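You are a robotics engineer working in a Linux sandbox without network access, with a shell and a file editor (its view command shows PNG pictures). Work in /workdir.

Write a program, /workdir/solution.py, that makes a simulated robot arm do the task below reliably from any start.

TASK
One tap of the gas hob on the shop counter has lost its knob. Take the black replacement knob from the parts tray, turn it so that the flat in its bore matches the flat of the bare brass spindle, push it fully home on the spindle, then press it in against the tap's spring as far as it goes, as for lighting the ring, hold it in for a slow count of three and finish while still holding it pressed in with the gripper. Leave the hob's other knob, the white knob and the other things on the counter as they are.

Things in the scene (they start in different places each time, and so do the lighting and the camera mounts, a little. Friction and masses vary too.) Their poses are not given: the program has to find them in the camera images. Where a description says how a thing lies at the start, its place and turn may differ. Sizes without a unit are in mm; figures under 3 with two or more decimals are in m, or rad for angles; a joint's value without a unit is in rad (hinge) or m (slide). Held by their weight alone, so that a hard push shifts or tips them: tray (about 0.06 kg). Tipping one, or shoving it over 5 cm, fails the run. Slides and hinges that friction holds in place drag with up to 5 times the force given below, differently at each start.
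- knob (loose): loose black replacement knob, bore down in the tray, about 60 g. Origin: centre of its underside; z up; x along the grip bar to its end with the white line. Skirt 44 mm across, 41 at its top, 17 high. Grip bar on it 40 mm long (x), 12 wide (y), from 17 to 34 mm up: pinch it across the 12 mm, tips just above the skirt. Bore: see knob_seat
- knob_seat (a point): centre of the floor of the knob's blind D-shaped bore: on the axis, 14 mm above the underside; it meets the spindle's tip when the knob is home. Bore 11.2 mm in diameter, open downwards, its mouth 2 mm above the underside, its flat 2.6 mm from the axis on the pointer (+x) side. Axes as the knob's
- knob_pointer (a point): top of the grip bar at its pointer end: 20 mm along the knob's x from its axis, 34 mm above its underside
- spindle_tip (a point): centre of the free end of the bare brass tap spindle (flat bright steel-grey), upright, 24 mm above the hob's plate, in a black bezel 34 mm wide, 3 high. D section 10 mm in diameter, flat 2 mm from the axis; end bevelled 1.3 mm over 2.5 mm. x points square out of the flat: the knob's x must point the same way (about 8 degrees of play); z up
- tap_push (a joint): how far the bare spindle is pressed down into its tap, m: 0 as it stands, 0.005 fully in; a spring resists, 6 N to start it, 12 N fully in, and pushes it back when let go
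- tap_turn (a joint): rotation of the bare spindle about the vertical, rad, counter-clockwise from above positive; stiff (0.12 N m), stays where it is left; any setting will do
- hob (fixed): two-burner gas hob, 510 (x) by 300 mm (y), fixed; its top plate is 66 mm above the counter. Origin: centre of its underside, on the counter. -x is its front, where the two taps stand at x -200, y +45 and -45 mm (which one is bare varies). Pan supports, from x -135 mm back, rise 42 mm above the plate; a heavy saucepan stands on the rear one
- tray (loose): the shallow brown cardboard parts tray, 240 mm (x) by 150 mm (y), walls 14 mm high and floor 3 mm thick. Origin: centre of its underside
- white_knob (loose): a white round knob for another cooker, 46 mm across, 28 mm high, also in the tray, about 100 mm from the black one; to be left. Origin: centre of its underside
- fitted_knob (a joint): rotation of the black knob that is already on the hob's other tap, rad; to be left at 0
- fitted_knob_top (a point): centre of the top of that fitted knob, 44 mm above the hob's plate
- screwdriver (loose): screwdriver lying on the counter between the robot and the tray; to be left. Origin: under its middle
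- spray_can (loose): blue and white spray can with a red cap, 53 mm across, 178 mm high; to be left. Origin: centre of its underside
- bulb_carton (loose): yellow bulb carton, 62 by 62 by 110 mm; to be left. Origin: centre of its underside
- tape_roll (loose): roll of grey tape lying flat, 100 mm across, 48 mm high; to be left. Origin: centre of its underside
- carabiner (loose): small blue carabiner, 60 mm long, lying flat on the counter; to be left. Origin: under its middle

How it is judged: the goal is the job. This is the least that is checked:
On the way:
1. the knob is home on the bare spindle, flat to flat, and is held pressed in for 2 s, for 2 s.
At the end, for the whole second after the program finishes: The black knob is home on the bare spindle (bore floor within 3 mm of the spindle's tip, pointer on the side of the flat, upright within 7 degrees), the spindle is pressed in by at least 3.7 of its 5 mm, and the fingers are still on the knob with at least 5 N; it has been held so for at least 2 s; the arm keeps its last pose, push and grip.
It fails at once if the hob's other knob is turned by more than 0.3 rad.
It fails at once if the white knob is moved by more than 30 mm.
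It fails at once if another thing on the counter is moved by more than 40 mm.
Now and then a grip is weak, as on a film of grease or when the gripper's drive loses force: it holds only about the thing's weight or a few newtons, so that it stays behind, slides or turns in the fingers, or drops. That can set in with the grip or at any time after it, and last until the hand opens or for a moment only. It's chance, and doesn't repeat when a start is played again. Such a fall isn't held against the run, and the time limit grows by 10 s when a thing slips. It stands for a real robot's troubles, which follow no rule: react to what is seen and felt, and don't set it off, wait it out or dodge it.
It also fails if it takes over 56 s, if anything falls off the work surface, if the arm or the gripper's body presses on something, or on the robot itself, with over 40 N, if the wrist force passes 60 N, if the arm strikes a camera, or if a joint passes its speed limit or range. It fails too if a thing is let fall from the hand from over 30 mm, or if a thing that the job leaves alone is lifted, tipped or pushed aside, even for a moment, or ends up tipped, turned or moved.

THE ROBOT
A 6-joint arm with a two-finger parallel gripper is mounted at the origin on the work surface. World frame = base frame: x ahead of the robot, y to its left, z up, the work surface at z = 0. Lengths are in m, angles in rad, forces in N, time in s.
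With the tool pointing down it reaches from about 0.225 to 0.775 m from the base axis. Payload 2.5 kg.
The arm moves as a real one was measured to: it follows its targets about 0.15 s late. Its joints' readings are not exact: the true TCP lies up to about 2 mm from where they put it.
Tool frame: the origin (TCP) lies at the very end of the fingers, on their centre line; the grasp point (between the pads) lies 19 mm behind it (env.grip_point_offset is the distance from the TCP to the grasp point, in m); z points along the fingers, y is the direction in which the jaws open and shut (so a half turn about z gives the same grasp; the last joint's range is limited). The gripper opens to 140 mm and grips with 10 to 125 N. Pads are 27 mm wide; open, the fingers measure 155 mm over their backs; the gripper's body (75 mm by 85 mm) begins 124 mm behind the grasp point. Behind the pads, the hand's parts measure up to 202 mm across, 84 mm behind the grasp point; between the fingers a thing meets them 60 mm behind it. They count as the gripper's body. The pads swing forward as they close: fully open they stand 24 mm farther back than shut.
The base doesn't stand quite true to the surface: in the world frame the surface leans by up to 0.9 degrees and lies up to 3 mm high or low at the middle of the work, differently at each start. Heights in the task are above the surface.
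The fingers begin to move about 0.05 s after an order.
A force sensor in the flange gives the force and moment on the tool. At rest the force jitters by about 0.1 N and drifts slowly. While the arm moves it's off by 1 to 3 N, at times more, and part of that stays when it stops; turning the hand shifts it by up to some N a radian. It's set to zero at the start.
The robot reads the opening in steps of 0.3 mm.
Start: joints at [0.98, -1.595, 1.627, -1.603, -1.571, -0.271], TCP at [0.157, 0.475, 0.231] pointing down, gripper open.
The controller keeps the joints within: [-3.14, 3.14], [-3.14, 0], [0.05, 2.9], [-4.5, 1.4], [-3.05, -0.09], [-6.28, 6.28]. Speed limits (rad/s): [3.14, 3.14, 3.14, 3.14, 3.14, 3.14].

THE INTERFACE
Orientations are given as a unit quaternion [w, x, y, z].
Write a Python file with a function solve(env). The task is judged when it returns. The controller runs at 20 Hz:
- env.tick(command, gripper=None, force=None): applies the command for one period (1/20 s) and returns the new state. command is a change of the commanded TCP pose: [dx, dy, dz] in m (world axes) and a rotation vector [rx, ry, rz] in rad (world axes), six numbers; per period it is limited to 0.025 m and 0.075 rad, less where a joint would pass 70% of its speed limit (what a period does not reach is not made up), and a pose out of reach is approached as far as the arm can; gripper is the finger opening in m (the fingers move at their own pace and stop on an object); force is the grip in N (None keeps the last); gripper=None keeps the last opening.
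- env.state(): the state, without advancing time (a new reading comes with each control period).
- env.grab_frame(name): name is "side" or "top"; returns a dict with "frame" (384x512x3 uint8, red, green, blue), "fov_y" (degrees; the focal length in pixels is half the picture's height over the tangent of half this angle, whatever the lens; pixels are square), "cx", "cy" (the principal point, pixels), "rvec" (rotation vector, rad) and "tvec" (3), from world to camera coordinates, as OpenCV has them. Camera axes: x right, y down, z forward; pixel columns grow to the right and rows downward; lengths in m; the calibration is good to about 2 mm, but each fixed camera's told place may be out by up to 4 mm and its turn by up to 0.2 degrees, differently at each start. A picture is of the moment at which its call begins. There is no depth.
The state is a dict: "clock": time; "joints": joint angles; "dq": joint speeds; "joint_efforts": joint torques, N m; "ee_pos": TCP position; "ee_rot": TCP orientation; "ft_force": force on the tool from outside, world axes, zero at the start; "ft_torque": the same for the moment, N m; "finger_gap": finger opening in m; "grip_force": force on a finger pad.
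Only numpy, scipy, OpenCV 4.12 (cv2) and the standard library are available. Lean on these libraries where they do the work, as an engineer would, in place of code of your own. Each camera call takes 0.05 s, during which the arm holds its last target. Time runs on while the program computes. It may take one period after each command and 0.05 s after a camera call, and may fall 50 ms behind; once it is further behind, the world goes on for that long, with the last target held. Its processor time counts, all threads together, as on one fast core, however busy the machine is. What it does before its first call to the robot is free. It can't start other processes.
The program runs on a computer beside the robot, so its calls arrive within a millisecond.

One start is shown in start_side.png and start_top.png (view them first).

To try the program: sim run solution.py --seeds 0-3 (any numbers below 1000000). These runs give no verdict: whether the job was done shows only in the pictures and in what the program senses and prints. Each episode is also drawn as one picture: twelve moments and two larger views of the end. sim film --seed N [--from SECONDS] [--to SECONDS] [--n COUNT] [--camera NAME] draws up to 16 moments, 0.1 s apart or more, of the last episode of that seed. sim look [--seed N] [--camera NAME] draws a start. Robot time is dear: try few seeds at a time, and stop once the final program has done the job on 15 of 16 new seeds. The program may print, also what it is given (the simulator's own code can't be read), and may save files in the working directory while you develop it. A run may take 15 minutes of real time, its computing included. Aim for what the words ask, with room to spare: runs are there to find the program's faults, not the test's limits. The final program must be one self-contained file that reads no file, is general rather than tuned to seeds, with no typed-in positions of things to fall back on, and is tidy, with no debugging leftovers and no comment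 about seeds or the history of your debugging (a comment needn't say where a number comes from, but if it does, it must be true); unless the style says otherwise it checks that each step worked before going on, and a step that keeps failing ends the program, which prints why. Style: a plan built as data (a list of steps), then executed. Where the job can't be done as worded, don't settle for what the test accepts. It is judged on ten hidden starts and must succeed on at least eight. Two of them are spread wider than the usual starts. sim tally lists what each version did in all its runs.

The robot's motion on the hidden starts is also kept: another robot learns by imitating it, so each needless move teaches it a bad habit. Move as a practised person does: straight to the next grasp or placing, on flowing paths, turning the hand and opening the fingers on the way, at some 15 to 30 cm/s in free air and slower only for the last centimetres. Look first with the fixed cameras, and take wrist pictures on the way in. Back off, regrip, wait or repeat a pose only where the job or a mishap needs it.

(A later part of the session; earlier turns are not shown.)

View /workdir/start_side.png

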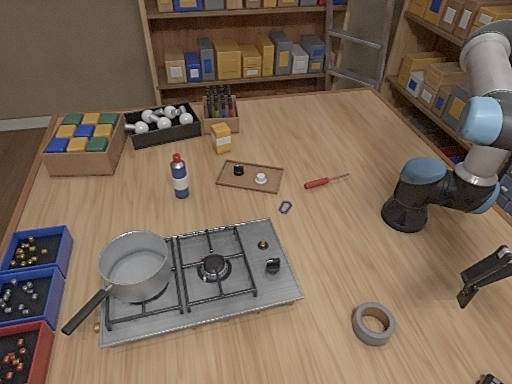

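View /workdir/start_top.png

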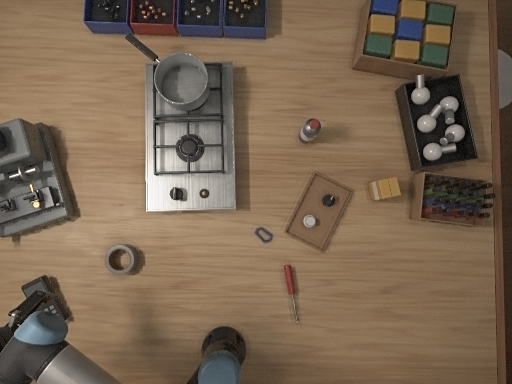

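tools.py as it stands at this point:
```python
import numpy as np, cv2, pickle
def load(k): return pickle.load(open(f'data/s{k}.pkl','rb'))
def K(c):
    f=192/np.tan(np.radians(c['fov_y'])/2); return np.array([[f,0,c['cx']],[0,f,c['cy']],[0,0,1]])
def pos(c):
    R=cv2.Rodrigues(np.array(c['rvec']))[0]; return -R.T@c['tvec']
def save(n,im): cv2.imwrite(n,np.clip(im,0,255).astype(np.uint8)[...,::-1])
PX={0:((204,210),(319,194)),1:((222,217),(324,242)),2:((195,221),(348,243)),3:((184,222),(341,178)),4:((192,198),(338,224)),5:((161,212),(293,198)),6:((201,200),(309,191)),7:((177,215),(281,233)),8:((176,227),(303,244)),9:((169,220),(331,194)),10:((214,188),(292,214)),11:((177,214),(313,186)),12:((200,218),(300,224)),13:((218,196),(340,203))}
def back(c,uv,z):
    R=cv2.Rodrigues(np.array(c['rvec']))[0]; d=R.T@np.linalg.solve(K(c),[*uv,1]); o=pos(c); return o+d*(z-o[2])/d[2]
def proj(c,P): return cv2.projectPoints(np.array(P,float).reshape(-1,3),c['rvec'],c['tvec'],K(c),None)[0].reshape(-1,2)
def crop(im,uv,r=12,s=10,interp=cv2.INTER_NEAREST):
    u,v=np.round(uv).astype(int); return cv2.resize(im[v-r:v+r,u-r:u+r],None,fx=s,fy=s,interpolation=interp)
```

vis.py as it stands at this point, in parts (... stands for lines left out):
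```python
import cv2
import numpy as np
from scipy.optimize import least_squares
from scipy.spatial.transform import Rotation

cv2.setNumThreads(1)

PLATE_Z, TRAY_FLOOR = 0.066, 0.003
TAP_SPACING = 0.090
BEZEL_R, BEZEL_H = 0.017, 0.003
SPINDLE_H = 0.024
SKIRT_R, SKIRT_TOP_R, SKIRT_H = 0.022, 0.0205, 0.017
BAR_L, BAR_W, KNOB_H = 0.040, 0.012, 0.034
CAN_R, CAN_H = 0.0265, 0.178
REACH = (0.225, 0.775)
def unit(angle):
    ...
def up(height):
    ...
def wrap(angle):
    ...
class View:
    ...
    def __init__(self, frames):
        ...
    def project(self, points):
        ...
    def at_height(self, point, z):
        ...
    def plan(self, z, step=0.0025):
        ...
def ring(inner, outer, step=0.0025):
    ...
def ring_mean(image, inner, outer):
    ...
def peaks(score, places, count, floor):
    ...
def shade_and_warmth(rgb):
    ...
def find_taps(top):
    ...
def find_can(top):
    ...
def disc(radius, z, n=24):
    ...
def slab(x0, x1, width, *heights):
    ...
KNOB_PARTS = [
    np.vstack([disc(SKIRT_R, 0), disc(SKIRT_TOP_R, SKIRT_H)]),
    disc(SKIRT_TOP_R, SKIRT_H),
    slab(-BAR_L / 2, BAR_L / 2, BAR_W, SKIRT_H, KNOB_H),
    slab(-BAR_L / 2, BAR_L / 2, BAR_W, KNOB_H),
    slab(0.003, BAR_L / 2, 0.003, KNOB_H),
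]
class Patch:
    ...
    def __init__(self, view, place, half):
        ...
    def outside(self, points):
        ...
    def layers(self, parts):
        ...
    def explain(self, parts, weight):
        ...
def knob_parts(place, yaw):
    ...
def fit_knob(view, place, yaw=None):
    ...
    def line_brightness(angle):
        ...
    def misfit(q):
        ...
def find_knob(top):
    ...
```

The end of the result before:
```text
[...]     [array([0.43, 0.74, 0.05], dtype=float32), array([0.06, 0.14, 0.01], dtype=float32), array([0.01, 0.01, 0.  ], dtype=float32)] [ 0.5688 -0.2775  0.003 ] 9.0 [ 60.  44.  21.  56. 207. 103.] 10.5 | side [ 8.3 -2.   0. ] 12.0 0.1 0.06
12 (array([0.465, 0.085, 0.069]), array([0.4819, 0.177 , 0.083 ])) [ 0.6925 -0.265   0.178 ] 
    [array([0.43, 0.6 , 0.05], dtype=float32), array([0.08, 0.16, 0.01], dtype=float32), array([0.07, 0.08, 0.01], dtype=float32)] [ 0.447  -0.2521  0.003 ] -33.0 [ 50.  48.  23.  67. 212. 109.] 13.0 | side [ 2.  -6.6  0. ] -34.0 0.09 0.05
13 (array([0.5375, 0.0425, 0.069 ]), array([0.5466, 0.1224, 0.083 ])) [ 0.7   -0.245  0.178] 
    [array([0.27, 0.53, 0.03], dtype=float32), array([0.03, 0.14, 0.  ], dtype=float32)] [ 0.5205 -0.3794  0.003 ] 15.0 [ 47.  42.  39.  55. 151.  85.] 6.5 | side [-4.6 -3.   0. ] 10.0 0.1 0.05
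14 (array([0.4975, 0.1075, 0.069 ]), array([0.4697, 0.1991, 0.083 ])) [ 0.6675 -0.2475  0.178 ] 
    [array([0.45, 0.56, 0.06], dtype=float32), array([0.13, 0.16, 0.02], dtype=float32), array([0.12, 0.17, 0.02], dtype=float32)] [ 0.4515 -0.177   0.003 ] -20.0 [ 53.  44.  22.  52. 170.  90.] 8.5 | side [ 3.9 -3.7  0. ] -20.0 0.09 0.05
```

```bash
cd /workdir; cat > exp1.py <<'E'
exec(open('/workdir/vis.py').read())
import pickle
from scipy.interpolate import BSpline
class Arm:
    def __init__(s, env):
        s.env=env; s.s=env.state(); s.pos=s.s['ee_pos'].copy(); s.yaw=s.read_yaw(); s.log=[]; s.tag=''; s.pics=[]
    def read_yaw(s):
        w,x,y,z=s.s['ee_rot']; return 2*np.arctan2(y,x)
    def step(s,pos=None,yaw=None,gap=None,force=None):
        d=np.zeros(3) if pos is None else pos-s.pos
        r=0 if yaw is None else yaw-s.yaw
        s.s=s.env.tick([*d,0,0,r],gripper=gap,force=force); s.pos=s.pos+d; s.yaw+=r
        s.log.append(dict(s.s,cmd=s.pos.copy(),cyaw=s.yaw,tag=s.tag))
    def wait(s,n,**k):
        for i in range(n): s.step(**k)
    def pic(s,n='side'):
        st=s.env.state(); f=s.env.grab_frame(n); s.pics.append((s.tag,n,st,f))
    def move(s,pts,yaw=None,v=.25,gap=None,T=None):
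        P=np.array([s.pos,*pts]); k=min(3,len(P)-1)
        sp=BSpline(np.r_[[0]*k,np.linspace(0,1,len(P)-k+1),[1]*k],P,k)
        C=sp(np.linspace(0,1,300)); L=np.r_[0,np.cumsum(np.linalg.norm(np.diff(C,axis=0),axis=1)+1e-12)]
        y0=s.yaw; y1=y0 if yaw is None else yaw
        n=int((T or max(L[-1]/v+.5,abs(y1-y0)/.8))*20)
        for i in range(1,n+1):
            u=i/n; u=u*u*(3-2*u)
            s.step(np.array([np.interp(u*L[-1],L,C[:,j]) for j in range(3)]),y0+(y1-y0)*u,gap=gap)
    def touch(s,v,F,depth):
        f0=s.s['ft_force'][2]
        for i in range(int(depth/v*20)):
            s.step(s.pos-up(v/20))
            if s.s['ft_force'][2]-f0>F: return True
def solve(env):
    a=Arm(env)
    for n in ('top','top','side','side'): a.pic(n)
    top=View([p[3] for p in a.pics[:2]])
    try:
        tap,other=find_taps(top); p,y,_,_=fit_knob(top,find_knob(top)[0][0])
        a.tag='reach'; a.move([np.array([.4,0,.23]),p+up(.15),p+up(.045)],y,gap=.032)
        a.tag='touch'; print(a.touch(.02,4,.045)); a.tag='t2'; a.wait(6); z=a.s['ee_pos'][2]; a.step(np.r_[a.pos[:2],z+.002]); a.wait(3)
        a.tag='close'; a.wait(16,gap=0,force=60); a.pic()
        a.tag='carry'; t=np.r_[tap[:2],.066+.024+.015]
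        a.move([a.pos+up(.15),t+up(.12),t+up(.05)],0); a.wait(6)
        a.tag='h50'; a.pic(); a.pic(); a.pic('top')
        a.move([t+up(.015)]); a.wait(6); a.tag='h15'; a.pic(); a.pic()
        a.tag='down'; print(a.touch(.01,4,.035)); a.tag='hold'; a.wait(10); a.pic(); a.pic()
        a.tag='down2'; a.move([a.pos-up(.002)],T=1); a.wait(10)
        a.tag='turn'; a.move([a.pos],1.5,T=4); a.wait(5);a.pic();  a.tag='back'; a.move([a.pos],-1.5,T=7); a.wait(5); a.pic()
    finally:
        pickle.dump((a.log,a.pics),open('e1.pkl','wb'))
E
sim run exp1.py --seeds 1 --film; ls pics; python3 -c "import matplotlib; print('mpl')"
```

```text
seed 1: ran (27.79 s, 0.09 s of it while the program computed)
  peaks (forces smoothed over 0.04 s; joint_speed as a share of its limit): {'wrist_N': 28.15, 'joint_speed': 0.29}
  printed:
    True
    True
seed 1 drawn, picture: /workdir/pics/film_16_1.png
1 run
film_16_1.png
look_1.png
Traceback (most recent call last):
  File "<string>", line 1, in <module>
    import matplotlib; print('mpl')
    ^^^^^^^^^^^^^^^^^
ModuleNotFoundError: No module named 'matplotlib'
```

View /workdir/pics/film_16_1.png

```bash
cd /workdir; cat > show.py <<'E'
import pickle,sys,numpy as np
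np.set_printoptions(precision=2,suppress=True,linewidth=200,formatter={'float':lambda x:'%7.2f'%x})
log,pics=pickle.load(open(sys.argv[1],'rb'))[:2]
tags=dict((t.split(':')[0],int(t.split(':')[1])) for t in sys.argv[2:])
for i,l in enumerate(log):
    if l['tag'] in tags and i%tags[l['tag']]==0:
        w,x,y,z=l['ee_rot']
        print('%5.2f %-7s'%(l['clock'],l['tag']),l['cmd']*1e3,(l['ee_pos']-l['cmd'])*1e3,'%6.1f %6.1f'%(np.degrees(l['cyaw']),np.degrees(2*np.arctan2(y,x))),l['ft_force'],(l['ft_torque']*1000).round().astype(int),'%.1f %.0f'%(l['finger_gap']*1e3,l['grip_force']))
E
python3 show.py e1.pkl reach:8 touch:2 t2:1 close:2 carry:8 h50:1 h15:4 down:3 hold:2 down2:2 turn:3 back:4
```

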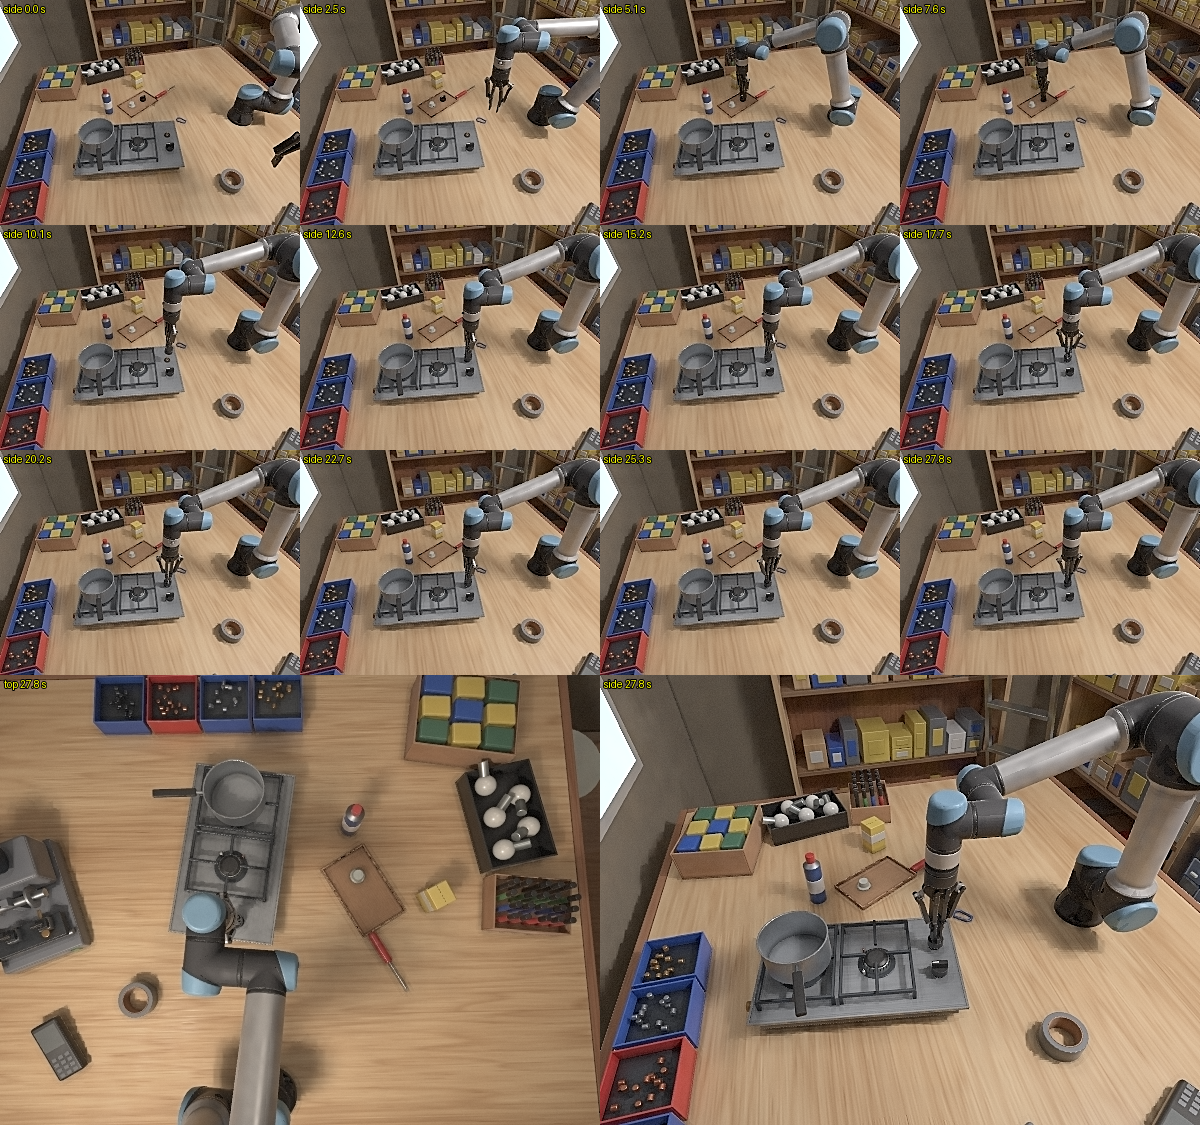

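```text
 0.34 reach   [ 157.36  474.31  231.20] [  -0.16    0.34    0.00]   71.7   71.7 [   0.14   -0.13    0.16] [21  2 -5] 140.0 0
 0.74 reach   [ 170.66  448.29  231.05] [  -6.32   12.44    0.07]   70.0   70.8 [  -0.56    1.11   -0.46] [55 30 20] 42.7 0
 1.14 reach   [ 201.92  386.98  230.08] [ -11.80   23.71    0.55]   66.2   67.7 [  -1.34    0.67   -0.65] [43 17  6] 32.1 0
 1.54 reach   [ 246.64  298.91  227.02] [ -15.64   32.08    1.47]   60.8   62.8 [  -0.58    0.50    0.24] [27 15  9] 32.1 0
 1.94 reach   [ 300.29  192.64  220.36] [ -18.02   37.69    2.79]   54.2   56.5 [   0.05    1.09   -0.17] [11 17 16] 32.1 0
 2.34 reach   [ 358.32   76.89  208.59] [ -19.03   40.48    4.63]   47.0   49.5 [  -1.70    0.59    0.32] [ 1 17 18] 32.1 0
 2.74 reach   [ 416.21  -39.44  190.37] [ -18.71   39.93    7.10]   39.7   42.2 [  -2.39   -1.00    1.30] [-24  20   4] 32.1 0
 3.14 reach   [ 469.35 -147.07  164.53] [ -16.92   35.88    9.94]   32.9   35.2 [  -2.70   -0.33    0.29] [-20  10  10] 32.1 0
 3.54 reach   [ 512.81 -235.87  130.06] [ -13.37   28.19   12.93]   27.1   29.0 [  -4.14   -0.80   -0.75] [-36  14   5] 32.1 0
 3.94 reach   [ 540.56 -293.04   87.10] [  -7.52   15.81   15.38]   22.8   24.1 [  -3.96   -1.05   -0.98] [-55  -1  -1] 32.1 0
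 4.34 reach   [ 547.76 -307.97   51.46] [  -1.02    2.01    9.31]   20.6   21.2 [  -3.71   -0.75    0.00] [-39  20   4] 32.1 0
 4.54 touch   [ 547.82 -308.09   47.00] [  -0.19    0.25    3.00]   20.4   20.6 [  -3.62   -0.54   -0.01] [-6 29  1] 32.1 0
 4.64 touch   [ 547.82 -308.09   45.00] [  -0.05    0.06    2.76]   20.4   20.5 [  -3.57   -0.75    0.70] [-12  17   4] 32.1 0
 4.74 touch   [ 547.82 -308.09   43.00] [  -0.01    0.01    2.74]   20.4   20.4 [  -3.30   -0.50    0.32] [-6 36  0] 32.1 0
 4.84 touch   [ 547.82 -308.09   41.00] [   0.00    0.00    2.73]   20.4   20.4 [  -3.39   -0.54    0.64] [ 8 20 -4] 32.1 0
 4.94 touch   [ 547.82 -308.09   39.00] [   0.01   -0.00    2.73]   20.4   20.4 [  -3.32   -0.63    0.52] [ -3  17 -11] 32.1 0
 5.04 touch   [ 547.82 -308.09   37.00] [   0.00   -0.01    2.73]   20.4   20.4 [  -3.79   -0.38    0.73] [-15  15  -2] 32.1 0
 5.14 touch   [ 547.82 -308.09   35.00] [   0.01   -0.00    2.74]   20.4   20.4 [  -3.31   -0.55    0.86] [ 2 16 -2] 32.1 0
 5.24 touch   [ 547.82 -308.09   33.00] [   0.00   -0.00    2.73]   20.4   20.4 [  -3.80   -0.05    0.34] [ -3  36 -13] 32.1 0
 5.34 touch   [ 547.82 -308.09   31.00] [   0.01   -0.00    2.73]   20.4   20.4 [  -3.78   -0.58    0.46] [ 0 12  6] 32.1 0
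 5.44 touch   [ 547.82 -308.09   29.00] [   0.01    0.00    2.73]   20.4   20.4 [  -3.61   -0.81    0.71] [ -8  25 -15] 32.1 0
 5.54 touch   [ 547.82 -308.09   27.00] [   0.00   -0.01    2.73]   20.4   20.4 [  -3.15   -0.44    0.66] [-6 29  2] 32.1 0
 5.64 touch   [ 547.82 -308.09   25.00] [  -0.00   -0.00    2.73]   20.4   20.4 [  -3.70   -0.54    0.20] [ 0 17 -7] 32.1 0
 5.74 touch   [ 547.82 -308.09   23.00] [   0.01   -0.00    2.73]   20.4   20.4 [  -3.92   -0.42    0.57] [ 6 15 -3] 32.1 0
 5.84 touch   [ 547.82 -308.09   21.00] [   0.01   -0.00    2.73]   20.4   20.4 [  -3.46   -0.79    0.44] [-4 24  5] 32.1 0
 5.94 touch   [ 547.82 -308.09   19.00] [   0.00   -0.00    2.73]   20.4   20.4 [  -4.01   -0.37    0.46] [ 4 17  7] 32.1 0
 6.04 touch   [ 547.82 -308.09   17.00] [   0.00   -0.02    2.74]   20.4   20.4 [  -4.20   -0.90    5.31] [-231  216  -15] 32.1 3
 6.09 t2      [ 547.82 -308.09   17.00] [   0.20   -0.36    2.33]   20.4   20.4 [  -8.23    2.51   17.52] [ 651 1629  -71] 32.1 9
 6.14 t2      [ 547.82 -308.09   17.00] [   0.33   -0.55    2.16]   20.4   20.4 [ -10.63    3.92   22.93] [1036 2303 -109] 32.1 11
 6.19 t2      [ 547.82 -308.09   17.00] [   0.41   -0.64    2.09]   20.4   20.4 [ -11.55    4.52   24.99] [1236 2638 -119] 32.1 12
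 6.24 t2      [ 547.82 -308.09   17.00] [   0.44   -0.69    2.06]   20.4   20.4 [ -12.08    4.76   26.14] [1297 2778 -129] 32.1 13
 6.29 t2      [ 547.82 -308.09   17.00] [   0.46   -0.72    2.05]   20.4   20.4 [ -12.40    5.18   26.49] [1350 2869 -134] 32.1 13
 6.34 t2      [ 547.82 -308.09   17.00] [   0.47   -0.72    2.04]   20.4   20.4 [ -12.66    5.27   26.64] [1368 2885 -150] 32.1 13
 6.39 t2      [ 547.82 -308.09   21.04] [   0.46   -0.71   -1.96]   20.4   20.4 [ -12.23    4.91   25.48] [1317 2747 -134] 32.1 13
 6.44 t2      [ 547.82 -308.09   21.04] [   0.39   -0.50   -1.50]   20.4   20.4 [  -6.43    1.86    8.94] [537 955 -49] 32.1 4
 6.49 t2      [ 547.82 -308.09   21.04] [   0.22   -0.18   -1.06]   20.4   20.4 [  -3.39   -0.45   -0.05] [ 47 -16  -7] 32.1 0
 6.54 t2      [ 547.82 -308.09   21.04] [   0.10   -0.07   -0.68]   20.4   20.4 [  -3.61   -0.39   -0.00] [-5 21  1] 32.1 0
 6.64 close   [ 547.82 -308.09   21.04] [   0.06   -0.07   -0.16]   20.4   20.4 [  -3.22   -0.42    0.33] [ 4  0 -1] 22.2 0
 6.74 close   [ 547.82 -308.09   21.04] [   0.15   -0.14    0.21]   20.4   20.4 [  -3.52   -0.55    2.08] [-34  30 -11] 8.8 60
 6.84 close   [ 547.82 -308.09   21.04] [   0.15   -0.14    0.22]   20.4   20.4 [  -3.62   -0.66    1.90] [-52 -15   3] 8.8 60
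 6.94 close   [ 547.82 -308.09   21.04] [   0.14   -0.14    0.22]   20.4   20.4 [  -3.20   -0.44    1.81] [-56 -31  -5] 8.8 60
 7.04 close   [ 547.82 -308.09   21.04] [   0.14   -0.14    0.22]   20.4   20.4 [  -3.39   -0.52    1.88] [-57 -37  -7] 8.8 60
 7.14 close   [ 547.82 -308.09   21.04] [   0.14   -0.14    0.22]   20.4   20.4 [  -3.26   -0.68    1.90] [-56 -26  -1] 8.8 60
 7.24 close   [ 547.82 -308.09   21.04] [   0.14   -0.13    0.22]   20.4   20.4 [  -3.24   -0.55    1.72] [-59 -46  -4] 8.8 60
 7.34 close   [ 547.82 -308.09   21.04] [   0.14   -0.13    0.22]   20.4   20.4 [  -3.30   -0.32    1.86] [-54 -32   6] 8.8 60
 7.59 carry   [ 547.75 -307.56   30.44] [  -0.06   -0.34   -7.41]   20.0   20.3 [  -3.62   -0.65   -1.40] [ 1 39 -6] 8.8 60
 7.99 carry   [ 544.10 -278.84   87.84] [   1.99  -15.58  -22.03]   17.2   18.4 [  -3.89   -1.05   -0.06] [-102   26  -10] 8.8 60
 8.39 carry   [ 532.98 -191.43  144.29] [   4.69  -33.78  -17.19]   12.8   14.4 [  -4.10   -1.40   -0.26] [-61  32 -23] 8.8 60
 8.79 carry   [ 518.62  -78.54  177.13] [   5.57  -38.88   -8.82]    7.7    9.4 [  -4.04   -0.86   -0.65] [ -8  46 -11] 8.8 60
 9.19 carry   [ 505.39   25.48  184.71] [   4.72  -32.98   -0.14]    3.2    4.6 [  -4.54   -0.27    0.58] [ 45  32 -27] 8.8 60
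 9.59 carry   [ 497.82   85.01  163.96] [   1.97  -13.61    9.73]    0.4    1.2 [  -5.13    0.79    0.28] [ 94  47 -18] 8.8 60
 9.99 carry   [ 497.50   87.50  155.00] [  -0.06   -0.11    0.33]    0.0    0.0 [  -5.47   -0.23   -0.73] [ -6  27 -25] 8.8 60
10.29 h50     [ 497.50   87.50  154.31] [  -0.03   -0.00    0.64]    0.0    0.0 [  -4.80   -0.25   -0.21] [-14  41 -19] 8.8 60
10.34 h50     [ 497.50   87.50  152.41] [   0.00   -0.00    2.39]    0.0    0.0 [  -4.81   -0.23    0.04] [  1  30 -29] 8.8 60
10.39 h50     [ 497.50   87.50  149.53] [   0.05   -0.00    4.65]    0.0    0.0 [  -5.07   -0.21    0.19] [ -6  30 -21] 8.8 60
10.44 h50     [ 497.50   87.50  145.93] [   0.08   -0.00    6.87]    0.0    0.0 [  -4.86   -0.01    1.01] [-12  33 -18] 8.8 60
10.49 h50     [ 497.50   87.50  141.83] [   0.08   -0.00    8.73]    0.0    0.0 [  -4.78    0.11    0.43] [-10  25  -9] 8.8 60
10.54 h50     [ 497.50   87.50  137.50] [   0.10   -0.01   10.15]    0.0    0.0 [  -5.37   -0.17   -0.36] [ -5  48 -24] 8.8 60
10.59 h50     [ 497.50   87.50  133.17] [   0.10   -0.01   10.96]    0.0    0.0 [  -4.68   -0.05   -0.12] [ -8  22 -23] 8.8 60
10.64 h50     [ 497.50   87.50  129.07] [   0.07   -0.00   11.13]    0.0    0.0 [  -5.15   -0.34   -0.16] [  2  31 -22] 8.8 60
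10.69 h50     [ 497.50   87.50  125.47] [   0.05   -0.00   10.67]    0.0   -0.0 [  -5.21   -0.33   -0.32] [-13  32 -22] 8.8 60
10.74 h50     [ 497.50   87.50  122.59] [   0.01   -0.00    9.55]    0.0   -0.0 [  -4.79    0.05   -0.30] [  6  14 -18] 8.8 60
10.79 h50     [ 497.50   87.50  120.69] [  -0.03    0.00    7.77]    0.0    0.0 [  -5.09    0.44   -0.19] [-14  42 -33] 8.8 60
10.84 h50     [ 497.50   87.50  120.00] [  -0.08    0.01    5.33]    0.0    0.0 [  -5.21    0.45   -0.45] [ -9  14 -27] 8.8 60
10.89 h50     [ 497.50   87.50  120.00] [  -0.14    0.01    2.98]    0.0   -0.0 [  -4.94    0.30   -0.77] [-12  21 -11] 8.8 60
10.94 h50     [ 497.50   87.50  120.00] [  -0.10    0.01    1.56]    0.0   -0.0 [  -5.11    0.30   -0.41] [  2  44 -21] 8.8 60
10.99 h50     [ 497.50   87.50  120.00] [  -0.12    0.01    0.74]    0.0   -0.0 [  -4.77    0.05   -0.47] [-10  30 -10] 8.8 60
11.04 h50     [ 497.50   87.50  120.00] [  -0.09    0.01    0.34]    0.0    0.0 [  -5.10    0.04   -0.38] [ -5  39 -14] 8.8 60
11.09 h50     [ 497.50   87.50  120.00] [  -0.07    0.00    0.15]    0.0   -0.0 [  -5.02    0.08   -0.33] [-11  28 -22] 8.8 60
11.14 h50     [ 497.50   87.50  120.00] [  -0.05    0.00    0.05]    0.0    0.0 [  -4.82    0.27   -0.41] [  1  26 -13] 8.8 60
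11.29 down    [ 497.50   87.50  119.50] [  -0.03    0.01    0.46]    0.0    0.0 [  -4.69   -0.01   -0.18] [  6  30 -18] 8.8 60
11.44 down    [ 497.50   87.50  118.00] [  -0.01   -0.00    1.21]    0.0    0.0 [  -4.92   -0.29   -0.19] [-10  33 -10] 8.8 60
11.59 down    [ 497.50   87.50  116.50] [  -0.03    0.01    1.31]    0.0    0.0 [  -5.11   -0.06   -0.15] [ -1  34 -24] 8.8 60
11.74 down    [ 497.50   87.50  115.00] [  -0.03    0.01    1.33]    0.0    0.0 [  -4.78   -0.05   -0.21] [-13  31 -15] 8.8 60
11.89 down    [ 497.50   87.50  113.50] [  -0.03    0.01    1.32]    0.0    0.0 [  -4.87   -0.08   -0.15] [ -9  22 -27] 8.8 60
12.04 down    [ 497.50   87.50  112.00] [  -0.03    0.00    1.32]    0.0   -0.0 [  -4.64   -0.31   -0.07] [-10  25 -17] 8.8 60
12.19 down    [ 497.50   87.50  110.50] [  -0.04    0.00    1.32]    0.0   -0.0 [  -5.07    0.14   -0.00] [-13  28 -23] 8.8 60
12.34 down    [ 497.50   87.50  109.00] [  -0.03    0.00    1.32]    0.0   -0.0 [  -4.94   -0.23   -0.10] [  2  30 -37] 8.8 60
12.49 down    [ 497.50   87.50  107.50] [  -0.03    0.01    1.32]    0.0    0.0 [  -5.25    0.15    0.49] [ -7  14 -29] 8.8 60
12.64 down    [ 497.50   87.50  106.00] [  -0.04    0.00    1.32]    0.0    0.0 [  -5.33    0.34    0.33] [ -9  21 -16] 8.8 60
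12.79 down    [ 497.50   87.50  104.50] [  -0.02   -0.00    1.34]    0.0   -0.0 [  -6.10    0.43    4.25] [ 39 260 -28] 8.8 60
12.84 hold    [ 497.50   87.50  104.50] [   0.14   -0.01    1.08]    0.0    0.0 [  -5.93    0.41    5.74] [ -2 374 -24] 8.8 60
12.94 hold    [ 497.50   87.50  104.50] [   0.19   -0.01    0.60]    0.0    0.0 [  -6.35    0.31    6.17] [ 20 498 -17] 8.8 60
13.04 hold    [ 497.50   87.50  104.50] [   0.20   -0.01    0.44]    0.0    0.0 [  -6.56    0.26    6.46] [ 19 549 -32] 8.8 60
13.14 hold    [ 497.50   87.50  104.50] [   0.20   -0.02    0.40]    0.0    0.0 [  -6.59    0.18    6.66] [ 20 574 -36] 8.8 60
13.24 hold    [ 497.50   87.50  104.50] [   0.20   -0.01    0.40]    0.0    0.0 [  -6.64   -0.01    6.61] [  1 572 -29] 8.8 60
13.44 down2   [ 497.50   87.50  104.49] [   0.21   -0.01    0.41]    0.0    0.0 [  -6.70    0.12    6.44] [ 12 574 -37] 8.8 60
13.54 down2   [ 497.50   87.50  104.38] [   0.21   -0.01    0.50]    0.0    0.0 [  -6.58    0.27    6.54] [  7 579 -24] 8.8 60
13.64 down2   [ 497.50   87.50  104.19] [   0.21   -0.01    0.61]    0.0    0.0 [  -6.65    0.21    6.48] [ -7 595 -34] 8.8 60
13.74 down2   [ 497.50   87.50  103.94] [   0.27   -0.02    0.74]    0.0    0.0 [  -6.07    0.13    6.82] [  8 454 -31] 8.8 60
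13.84 down2   [ 497.50   87.50  103.65] [   0.28   -0.02    0.81]    0.0    0.0 [  -6.30    0.27    6.46] [  5 474 -23] 8.8 60
13.94 down2   [ 497.50   87.50  103.35] [   0.28   -0.02    0.85]    0.0    0.0 [  -6.43    0.35    6.79] [ 17 522 -18] 8.8 60
14.04 down2   [ 497.50   87.50  103.06] [   0.29   -0.02    0.87]    0.0    0.0 [  -6.50    0.33    7.56] [ 27 554 -16] 8.8 61
14.14 down2   [ 497.50   87.50  102.81] [   0.29   -0.02    0.85]    0.0    0.0 [  -6.91    0.39    7.79] [ 32 600 -34] 8.8 61
14.24 down2   [ 497.50   87.50  102.62] [   0.29   -0.02    0.80]    0.0    0.0 [  -6.71    0.67    8.10] [ 21 640 -19] 8.8 61
14.34 down2   [ 497.50   87.50  102.51] [   0.30   -0.02    0.72]    0.0    0.0 [  -7.05    0.55    8.33] [ 33 664 -35] 8.8 61
14.44 down2   [ 497.50   87.50  102.50] [   0.30   -0.02    0.61]    0.0    0.0 [  -7.23    0.42    8.00] [ 19 680 -15] 8.8 61
14.54 down2   [ 497.50   87.50  102.50] [   0.30   -0.02    0.56]    0.0    0.0 [  -7.04    0.53    8.52] [ 17 697 -15] 8.8 61
14.64 down2   [ 497.50   87.50  102.50] [   0.30   -0.02    0.55]    0.0    0.0 [  -7.21    0.57    8.47] [ 21 712 -34] 8.8 61
14.74 down2   [ 497.50   87.50  102.50] [   0.31   -0.02    0.55]    0.0    0.0 [  -7.27    0.34    8.59] [  2 697 -34] 8.8 61
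14.84 down2   [ 497.50   87.50  102.50] [   0.31   -0.02    0.54]    0.0    0.0 [  -7.08    0.40    8.55] [ 13 702 -26] 8.8 61
14.99 turn    [ 497.50   87.50  102.50] [   0.30   -0.02    0.54]    0.2    0.0 [  -7.04    0.62    8.35] [ 17 706 -36] 8.8 61
15.14 turn    [ 497.50   87.50  102.50] [   0.29   -0.02    0.54]    1.0    0.3 [  -7.23    0.07    8.48] [  9 709 -37] 8.8 61
15.29 turn    [ 497.50   87.50  102.50] [   0.34   -0.02    0.56]    2.4    1.2 [  -6.59    0.31    8.11] [  4 546 -32] 8.8 61
15.44 turn    [ 497.50   87.50  102.50] [   0.38   -0.03    0.58]    4.4    2.7 [  -5.97   -0.05    8.82] [ -7 508 -28] 8.8 61
15.59 turn    [ 497.50   87.50  102.50] [   0.40   -0.04    0.59]    7.0    4.7 [  -6.19   -0.15    8.03] [-16 426 -35] 8.8 61
15.74 turn    [ 497.50   87.50  102.50] [   0.42   -0.04    0.60]   10.0    7.3 [  -5.95    0.47    8.07] [-10 397 -29] 8.8 61
15.89 turn    [ 497.50   87.50  102.50] [   0.41   -0.04    0.59]   13.4   10.4 [  -5.78   -0.19    7.80] [  3 423 -23] 8.8 61
16.04 turn    [ 497.50   87.50  102.50] [   0.41   -0.03    0.59]   17.2   13.8 [  -5.59   -0.44    8.04] [-16 400 -19] 8.8 61
16.19 turn    [ 497.50   87.50  102.50] [   0.41   -0.03    0.59]   21.3   17.6 [  -5.18   -0.43    8.27] [ -6 406 -18] 8.8 61
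16.34 turn    [ 497.50   87.50  102.50] [   0.41   -0.03    0.59]   25.7   21.8 [  -4.72   -0.69    8.44] [ -3 419 -11] 8.8 61
16.49 turn    [ 497.50   87.50  102.50] [   0.39   -0.03    0.58]   30.3   26.1 [  -4.72   -0.34    8.32] [-12 435  -8] 8.8 61
16.64 turn    [ 497.50   87.50  102.50] [   0.39   -0.03    0.58]   35.0   30.7 [  -3.80   -0.48    8.45] [  9 440 -15] 8.8 61
16.79 turn    [ 497.50   87.50  102.50] [   0.39   -0.03    0.58]   39.8   35.4 [  -3.85   -0.61    8.20] [ 14 470 -20] 8.8 61
16.94 turn    [ 497.50   87.50  102.50] [   0.38   -0.02    0.57]   44.6   40.2 [  -3.34   -0.46    8.75] [ 20 452  -6] 8.8 61
17.09 turn    [ 497.50   87.50  102.50] [   0.38   -0.03    0.57]   49.4   45.0 [  -3.15   -0.48    7.96] [ 29 461 -15] 8.8 61
17.24 turn    [ 497.50   87.50  102.50] [   0.38   -0.03    0.57]   54.1   49.8 [  -2.58   -0.46    7.77] [ 20 464  -7] 8.8 61
17.39 turn    [ 497.50   87.50  102.50] [   0.38   -0.02    0.57]   58.8   54.5 [  -2.22   -0.68    7.84] [ 30 459  -6] 8.8 61
17.54 turn    [ 497.50   87.50  102.50] [   0.38   -0.02    0.57]   63.2   59.1 [  -2.15    0.35    8.29] [ 31 455  -8] 8.8 61
17.69 turn    [ 497.50   87.50  102.50] [   0.38   -0.02    0.56]   67.4   63.5 [  -1.54    0.58    7.83] [ 30 475  -5] 8.8 61
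17.84 turn    [ 497.50   87.50  102.50] [   0.37   -0.02    0.56]   71.3   67.7 [  -1.19    0.71    8.43] [ 47 469  -5] 8.8 61
17.99 turn    [ 497.50   87.50  102.50] [   0.37   -0.02    0.57]   74.8   71.6 [  -1.40    0.46    8.12] [ 37 478   3] 8.8 61
18.14 turn    [ 497.50   87.50  102.50] [   0.37   -0.02    0.56]   78.0   75.1 [  -0.61    0.25    8.19] [ 37 444 -16] 8.8 61
18.29 turn    [ 497.50   87.50  102.50] [   0.37   -0.02    0.56]   80.7   78.2 [  -0.48    0.65    7.93] [ 34 432 -26] 8.8 61
18.44 turn    [ 497.50   87.50  102.50] [   0.38   -0.02    0.56]   82.9   80.9 [  -0.90    1.08    8.49] [ 47 439 -17] 8.8 61
18.59 turn    [ 497.50   87.50  102.50] [   0.37   -0.02    0.56]   84.6   83.0 [  -0.45    1.26    7.95] [ 35 433 -26] 8.8 61
18.74 turn    [ 497.50   87.50  102.50] [   0.37   -0.02    0.56]   85.6   84.6 [  -0.32    0.91    8.06] [ 35 433 -19] 8.8 61
18.89 turn    [ 497.50   87.50  102.50] [   0.37   -0.02    0.56]   85.9   85.5 [  -0.47    0.90    8.22] [ 45 483 -11] 8.8 61
19.04 turn    [ 497.50   87.50  102.50] [   0.38   -0.02    0.56]   85.9   85.9 [  -0.16    0.62    8.06] [ 47 432 -34] 8.8 61
19.39 back    [ 497.50   87.50  102.50] [   0.39   -0.02    0.57]   85.5   85.8 [   0.04    0.64    7.99] [ 38 421 -26] 8.8 61
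19.59 back    [ 497.50   87.50  102.50] [   0.43   -0.03    0.59]   84.3   85.2 [   0.08    0.54    8.02] [ 33 262  -9] 8.8 61
19.79 back    [ 497.50   87.50  102.50] [   0.54   -0.05    0.64]   82.4   83.7 [   0.97    0.50    7.74] [  6 -30  -3] 8.8 61
19.99 back    [ 497.50   87.50  102.50] [   0.69   -0.08    0.72]   79.7   81.5 [   1.60    0.43    7.78] [ -73 -378    1] 8.8 61
20.19 back    [ 497.50   87.50  102.50] [   0.71   -0.08    0.72]   76.4   78.7 [   1.36    0.64    7.98] [ -76 -410   13] 8.8 61
20.39 back    [ 497.50   87.50  102.50] [   0.71   -0.09    0.73]   72.5   75.2 [   1.86    0.29    8.00] [ -91 -437    7] 8.8 61
20.59 back    [ 497.50   87.50  102.50] [   0.72   -0.09    0.73]   68.1   71.1 [   1.30   -0.53    8.15] [ -76 -448    5] 8.8 61
20.79 back    [ 497.50   87.50  102.50] [   0.72   -0.09    0.73]   63.1   66.5 [   0.85    0.02    8.29] [ -90 -439   20] 8.8 61
20.99 back    [ 497.50   87.50  102.50] [   0.73   -0.10    0.74]   57.7   61.4 [   1.00   -0.29    7.54] [ -99 -467    1] 8.8 61
21.19 back    [ 497.50   87.50  102.50] [   0.73   -0.10    0.74]   51.9   55.8 [   0.54   -0.35    7.57] [ -95 -442    8] 8.8 61
21.39 back    [ 497.50   87.50  102.50] [   0.73   -0.10    0.74]   45.7   49.9 [  -0.44   -0.74    7.99] [-114 -463   16] 8.8 61
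21.59 back    [ 497.50   87.50  102.50] [   0.73   -0.10    0.74]   39.2   43.6 [  -0.49   -0.98    7.88] [-108 -438   12] 8.8 61
21.79 back    [ 497.50   87.50  102.50] [   0.74   -0.10    0.74]   32.4   37.0 [  -0.73   -0.40    7.86] [-106 -458   11] 8.8 61
21.99 back    [ 497.50   87.50  102.50] [   0.74   -0.10    0.75]   25.4   30.2 [  -1.74   -1.01    7.86] [-127 -442   17] 8.8 61
22.19 back    [ 497.50   87.50  102.50] [   0.73   -0.10    0.75]   18.3   23.2 [  -2.22   -0.61    7.80] [-113 -451   11] 8.8 61
22.39 back    [ 497.50   87.50  102.50] [   0.74   -0.10    0.75]   11.0   16.0 [  -2.58   -0.47    8.12] [-125 -435    8] 8.8 61
22.59 back    [ 497.50   87.50  102.50] [   0.74   -0.11    0.75]    3.7    8.7 [  -3.08    0.05    8.61] [-121 -422   -3] 8.8 61
22.79 back    [ 497.50   87.50  102.50] [   0.74   -0.11    0.75]   -3.7    1.3 [  -3.81   -0.16    8.12] [-128 -402  -12] 8.8 61
22.99 back    [ 497.50   87.50  102.50] [   0.72   -0.11    0.74]  -11.0   -6.0 [  -4.24    0.20    8.27] [-123 -351  -35] 8.8 61
23.19 back    [ 497.50   87.50  102.50] [   0.71   -0.11    0.74]  -18.3  -13.3 [  -4.39    0.70    8.02] [-134 -342  -23] 8.8 61
23.39 back    [ 497.50   87.50  102.50] [   0.71   -0.11    0.74]  -25.4  -20.6 [  -5.37    0.91    8.08] [-123 -327  -34] 8.8 61
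23.59 back    [ 497.50   87.50  102.50] [   0.71   -0.11    0.74]  -32.4  -27.7 [  -5.66    1.42    8.40] [-145 -312  -52] 8.8 61
23.79 back    [ 497.50   87.50  102.50] [   0.71   -0.11    0.74]  -39.2  -34.6 [  -5.60    1.54    8.38] [-144 -315  -51] 8.8 61
23.99 back    [ 497.50   87.50  102.50] [   0.70   -0.11    0.74]  -45.7  -41.2 [  -5.80    3.24    8.14] [-140 -281  -65] 8.8 61
24.19 back    [ 497.50   87.50  102.50] [   0.70   -0.12    0.74]  -51.9  -47.6 [  -6.02    2.82    8.63] [-137 -265  -59] 8.8 61
24.39 back    [ 497.50   87.50  102.50] [   0.68   -0.12    0.73]  -57.7  -53.7 [  -6.47    3.21    7.74] [-117 -251  -87] 8.8 61
24.59 back    [ 497.50   87.50  102.50] [   0.68   -0.11    0.72]  -63.1  -59.4 [  -6.21    3.55    7.81] [-114 -235  -85] 8.8 61
24.79 back    [ 497.50   87.50  102.50] [   0.67   -0.10    0.72]  -68.1  -64.7 [  -6.06    4.28    7.90] [-111 -218  -95] 8.8 61
24.99 back    [ 497.50   87.50  102.50] [   0.66   -0.10    0.71]  -72.5  -69.5 [  -5.73    4.63    7.57] [ -64 -238 -113] 8.8 61
25.19 back    [ 497.50   87.50  102.50] [   0.66   -0.09    0.71]  -76.4  -73.8 [  -5.75    4.80    8.10] [ -57 -242 -115] 8.8 61
25.39 back    [ 497.50   87.50  102.50] [   0.67   -0.09    0.71]  -79.7  -77.5 [  -6.42    5.18    7.86] [ -49 -272 -123] 8.8 61
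25.59 back    [ 497.50   87.50  102.50] [   0.67   -0.08    0.71]  -82.4  -80.6 [  -5.84    5.73    7.89] [ -25 -239 -101] 8.8 61
25.79 back    [ 497.50   87.50  102.50] [   0.66   -0.07    0.70]  -84.3  -83.0 [  -5.68    5.72    7.59] [ -25 -250 -116] 8.8 61
25.99 back    [ 497.50   87.50  102.50] [   0.66   -0.07    0.70]  -85.5  -84.7 [  -5.39    5.63    7.95] [ -18 -290 -117] 8.8 61
26.19 back    [ 497.50   87.50  102.50] [   0.66   -0.07    0.70]  -85.9  -85.7 [  -5.79    5.87    7.41] [  -8 -247 -121] 8.8 61
26.39 back    [ 497.50   87.50  102.50] [   0.66   -0.07    0.70]  -85.9  -85.9 [  -5.52    5.87    7.51] [  -9 -261 -124] 8.8 61
```

```bash
cd /workdir; cat > t2.py <<'E'
from tools import *
log,pics=pickle.load(open('e1.pkl','rb'))
ims=[]
for tag,n,st,f in pics:
    print(tag,n,st['ee_pos'])
for i in (2,4,5,7,8,10,12,13):
    tag,n,st,f=pics[i]
    P=[.4975,.0875,.11] if i!=4 else st['ee_pos']+[0,0,.02]
    ims.append(crop(f['frame']*1.5,proj(f,P)[0],24,8))
save('a.png',np.vstack([np.hstack(ims[:4]),np.hstack(ims[4:])]))
E
python3 t2.py
```

View /workdir/a.png

```text
 top [0.15718302 0.47465983 0.23119886]
 top [0.15718302 0.47465983 0.23119886]
 side [0.15718302 0.47465983 0.23119886]
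 side [0.15718302 0.47465983 0.23119886]
close side [ 0.54795732 -0.30821765  0.02125269]
h50 side [0.49746059 0.08747231 0.15505234]
h50 side [0.49745894 0.08749007 0.15499844]
h50 top [0.49746586 0.08749529 0.15497788]
h15 side [0.49744517 0.08750312 0.12005013]
h15 side [0.49744981 0.08750855 0.11999843]
hold side [0.49770578 0.08748778 0.1048977 ]
hold side [0.49770578 0.08748778 0.1048977 ]
turn side [0.49788126 0.08747946 0.10307055]
back side [0.49816116 0.08742946 0.10319664]
```

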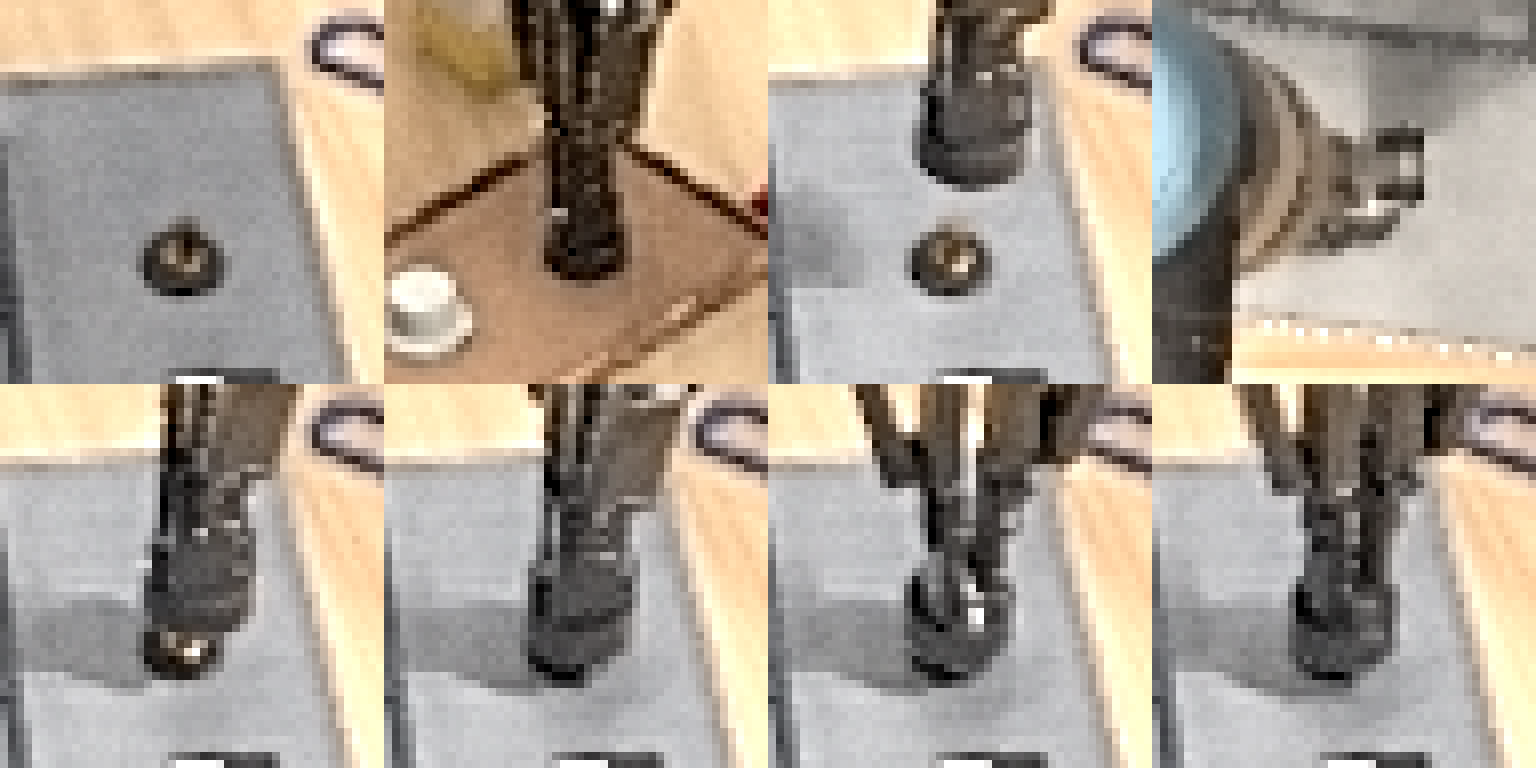

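```bash
cd /workdir; cat >> vis.py <<'E'


BEZEL = np.vstack([disc(BEZEL_R, 0, 48), disc(BEZEL_R, BEZEL_H, 48)]) - up(SPINDLE_H)
SKIRT = np.vstack([disc(SKIRT_R, 0, 48), disc(SKIRT_TOP_R, SKIRT_H, 48)])


def outline(view, points, count=64):
    """Evenly spaced pixels along the outline of a convex part, with their outward normals."""
    uv = view.project(points)
    hull = uv[cv2.convexHull(uv.astype(np.float32), returnPoints=False)[:, 0]]
    hull = np.vstack([hull, hull[0]])
    run = np.r_[0, np.cumsum(np.linalg.norm(np.diff(hull, axis=0), axis=1))]
    at = np.linspace(0, run[-1], count, endpoint=False)
    rim = np.c_[np.interp(at, run, hull[:, 0]), np.interp(at, run, hull[:, 1])]
    normal = (np.roll(rim, -1, axis=0) - np.roll(rim, 1, axis=0))[:, ::-1] * [1, -1]
    return rim, normal / np.linalg.norm(normal, axis=1, keepdims=True)


def locate(view, shape, place, usable, search=6):
    rim, normal = outline(view, shape + place)
    keep = usable(rim, normal)
    rim, normal = rim[keep], normal[keep]
    corner = np.floor(rim.min(axis=0)).astype(int) - search - 8
    far = np.ceil(rim.max(axis=0)).astype(int) + search + 8
    grey = view.rgb[corner[1]:far[1], corner[0]:far[0]].mean(axis=2)
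    spline = spline_filter(grey)

    def rise(at, n):
        ends = np.stack([at + 0.5 * n, at - 0.5 * n]) - corner
        level = map_coordinates(spline, [ends[..., 1], ends[..., 0]], prefilter=False)
        return level[0] - level[1]

    grid = np.mgrid[-search:search + 0.1:0.5, -search:search + 0.1:0.5].reshape(2, -1).T
    shift = grid[np.sqrt(rise(rim + grid[:, None], normal).clip(0)).mean(axis=1).argmax()]
    steps = np.arange(-1.2, 1.21, 0.05)
    model = np.c_[normal, np.ones(len(rim))]
    for _ in range(2):
        slope = rise(rim + shift + steps[:, None, None] * normal, normal)
        edge, strength = steps[slope.argmax(axis=0)], slope.max(axis=0)
        weight = (strength / np.median(strength)).clip(0, 1)
        fit = least_squares(lambda q: weight * (model @ q - edge), np.zeros(3), loss="soft_l1", f_scale=0.1)
        shift = shift + fit.x[:2]
    return view.project(place) + shift, fit.x[2], np.median(strength), np.median(np.abs(fit.fun))
E
sed -i 's/^from scipy.optimize import least_squares/from scipy.ndimage import map_coordinates, spline_filter\nfrom scipy.optimize import least_squares/' vis.py
sed -i 's/< 0.09$/< 0.11/' vis.py
cat > t3.py <<'E'
from tools import *
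import vis,time
from vis import *
np.set_printoptions(precision=2,suppress=True,linewidth=160)
for k in range(15):
    D=load(k); top=View(D['top'][:2]); side=View(D['side'][:2])
    taps=find_taps(top)
    rgb,pl=top.plan(.069); sh,w=shade_and_warmth(rgb)
    if k<14:
        b=back(D['top'][0],PX[k][0],.069); i=int((b[0]-.1)/.0025),int((b[1]+.7)/.0025); print('warm',ring_mean(w,.03,.036)[i].round(3),end=' ')
    if taps is None: print(k,'none'); continue
    S=taps[0]+up(.021); t0=time.process_time()
    print(k,locate(top,BEZEL,S,lambda r,n:n[:,1]>-2)[0]-top.project(S),np.array(locate(top,BEZEL,S,lambda r,n:n[:,1]>-2)[1:]),end=' ')
    for fr in (D['side'][:2],D['side'][2:4]):
        r=locate(View(fr),BEZEL,S,lambda r,n:n[:,1]>-.92); print(r[0]-side.project(S),np.array(r[1:]),end=' ')
    print(round(time.process_time()-t0,3))
log,pics=pickle.load(open('e1.pkl','rb'))
for tag,n,st,f in pics[4:]:
    if n=='side':
        v=View([f]); P=st['ee_pos']-up(.018); r=locate(v,SKIRT,P,lambda r,n:n[:,1]>-.3); print(tag,r[0]-v.project(P),np.array(r[1:]))
E
python3 t3.py
```

```text
warm 0.025 0 [-0.16  0.28] [-0.29 44.09  0.07] [-1.02 -0.97] [-0.51 54.02  0.09] [-1.05 -0.95] [-0.51 54.83  0.09] 0.042
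warm 0.027 1 [-0.07 -0.11] [-0.22 65.06  0.11] [ 1.53 -0.74] [-0.49 68.11  0.09] [ 1.52 -0.73] [-0.46 65.84  0.06] 0.04
warm 0.031 2 [ 0.31 -0.13] [-0.26 58.06  0.09] [-0.46  0.95] [-0.57 87.93  0.06] [-0.46  0.94] [-0.57 87.68  0.06] 0.037
warm 0.032 3 [-0.24 -0.08] [-0.33 53.28  0.06] [0.76 1.88] [-0.43 44.06  0.12] [0.75 1.84] [-0.4 44.5  0.1] 0.035
warm 0.027 4 [-0.17 -0.34] [-0.31 45.97  0.1 ] [-1.04  0.76] [-0.46 62.4   0.12] [-0.99  0.77] [-0.46 60.43  0.1 ] 0.037
warm 0.021 5 none
warm 0.027 6 [-0.27  0.11] [-0.28 58.72  0.07] [-0.4   0.06] [-0.46 57.05  0.13] [-0.43  0.05] [-0.48 58.84  0.11] 0.044
warm 0.036 7 [-0.26 -0.17] [-0.29 42.94  0.09] [-0.21  0.73] [-0.51 78.52  0.09] [-0.21  0.73] [-0.52 80.21  0.07] 0.043
warm 0.018 8 [0.02 0.16] [-0.35 50.3   0.09] [ 0.88 -1.1 ] [ -0.57 100.56   0.06] [ 0.88 -1.1 ] [ -0.56 101.95   0.04] 0.047
warm 0.033 9 [-0.11 -0.08] [-0.33 95.67  0.07] [1.36 1.56] [-0.45 59.96  0.07] [1.36 1.56] [-0.45 59.95  0.08] 0.045
warm 0.02 10 [ 0.15 -0.03] [-0.23 34.72  0.12] [0.93 0.75] [-0.35 36.59  0.1 ] [0.88 0.71] [-0.37 35.33  0.08] 0.041
warm 0.035 11 [0.16 0.02] [-0.37 59.83  0.07] [-2.56  1.25] [-0.53 85.09  0.07] [-2.58  1.24] [-0.51 86.28  0.08] 0.042
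warm 0.025 12 [ 0.28 -0.58] [-0.31 71.57  0.1 ] [-0.71 -0.26] [ -0.53 109.07   0.08] [-0.71 -0.26] [ -0.53 108.33   0.08] 0.044
warm 0.025 13 [-0.28  0.24] [-0.27 67.57  0.07] [ 1.86 -0.71] [-0.49 86.18  0.09] [ 1.87 -0.74] [-0.48 84.58  0.09] 0.045
14 [0.08 0.  ] [-0.29 51.76  0.07] [-1.53 -0.17] [-0.51 70.99  0.1 ] [-1.53 -0.15] [-0.53 71.49  0.08] 0.045
close [ 0.14 -0.04] [-0.36 49.93  0.07]
h50 [0.14 0.52] [-0.63 67.56  0.09]
h50 [0.15 0.49] [-0.64 66.15  0.1 ]
h15 [0.25 0.39] [-0.59 58.65  0.09]
h15 [0.25 0.33] [-0.61 62.23  0.1 ]
hold [ 0.62 -3.78] [-0.62 43.61  0.14]
hold [ 0.59 -3.84] [-0.58 42.06  0.2 ]
turn [-0.57  2.24] [-0.67 41.65  0.23]
back [-0.34  2.25] [-0.73 42.21  0.17]
```

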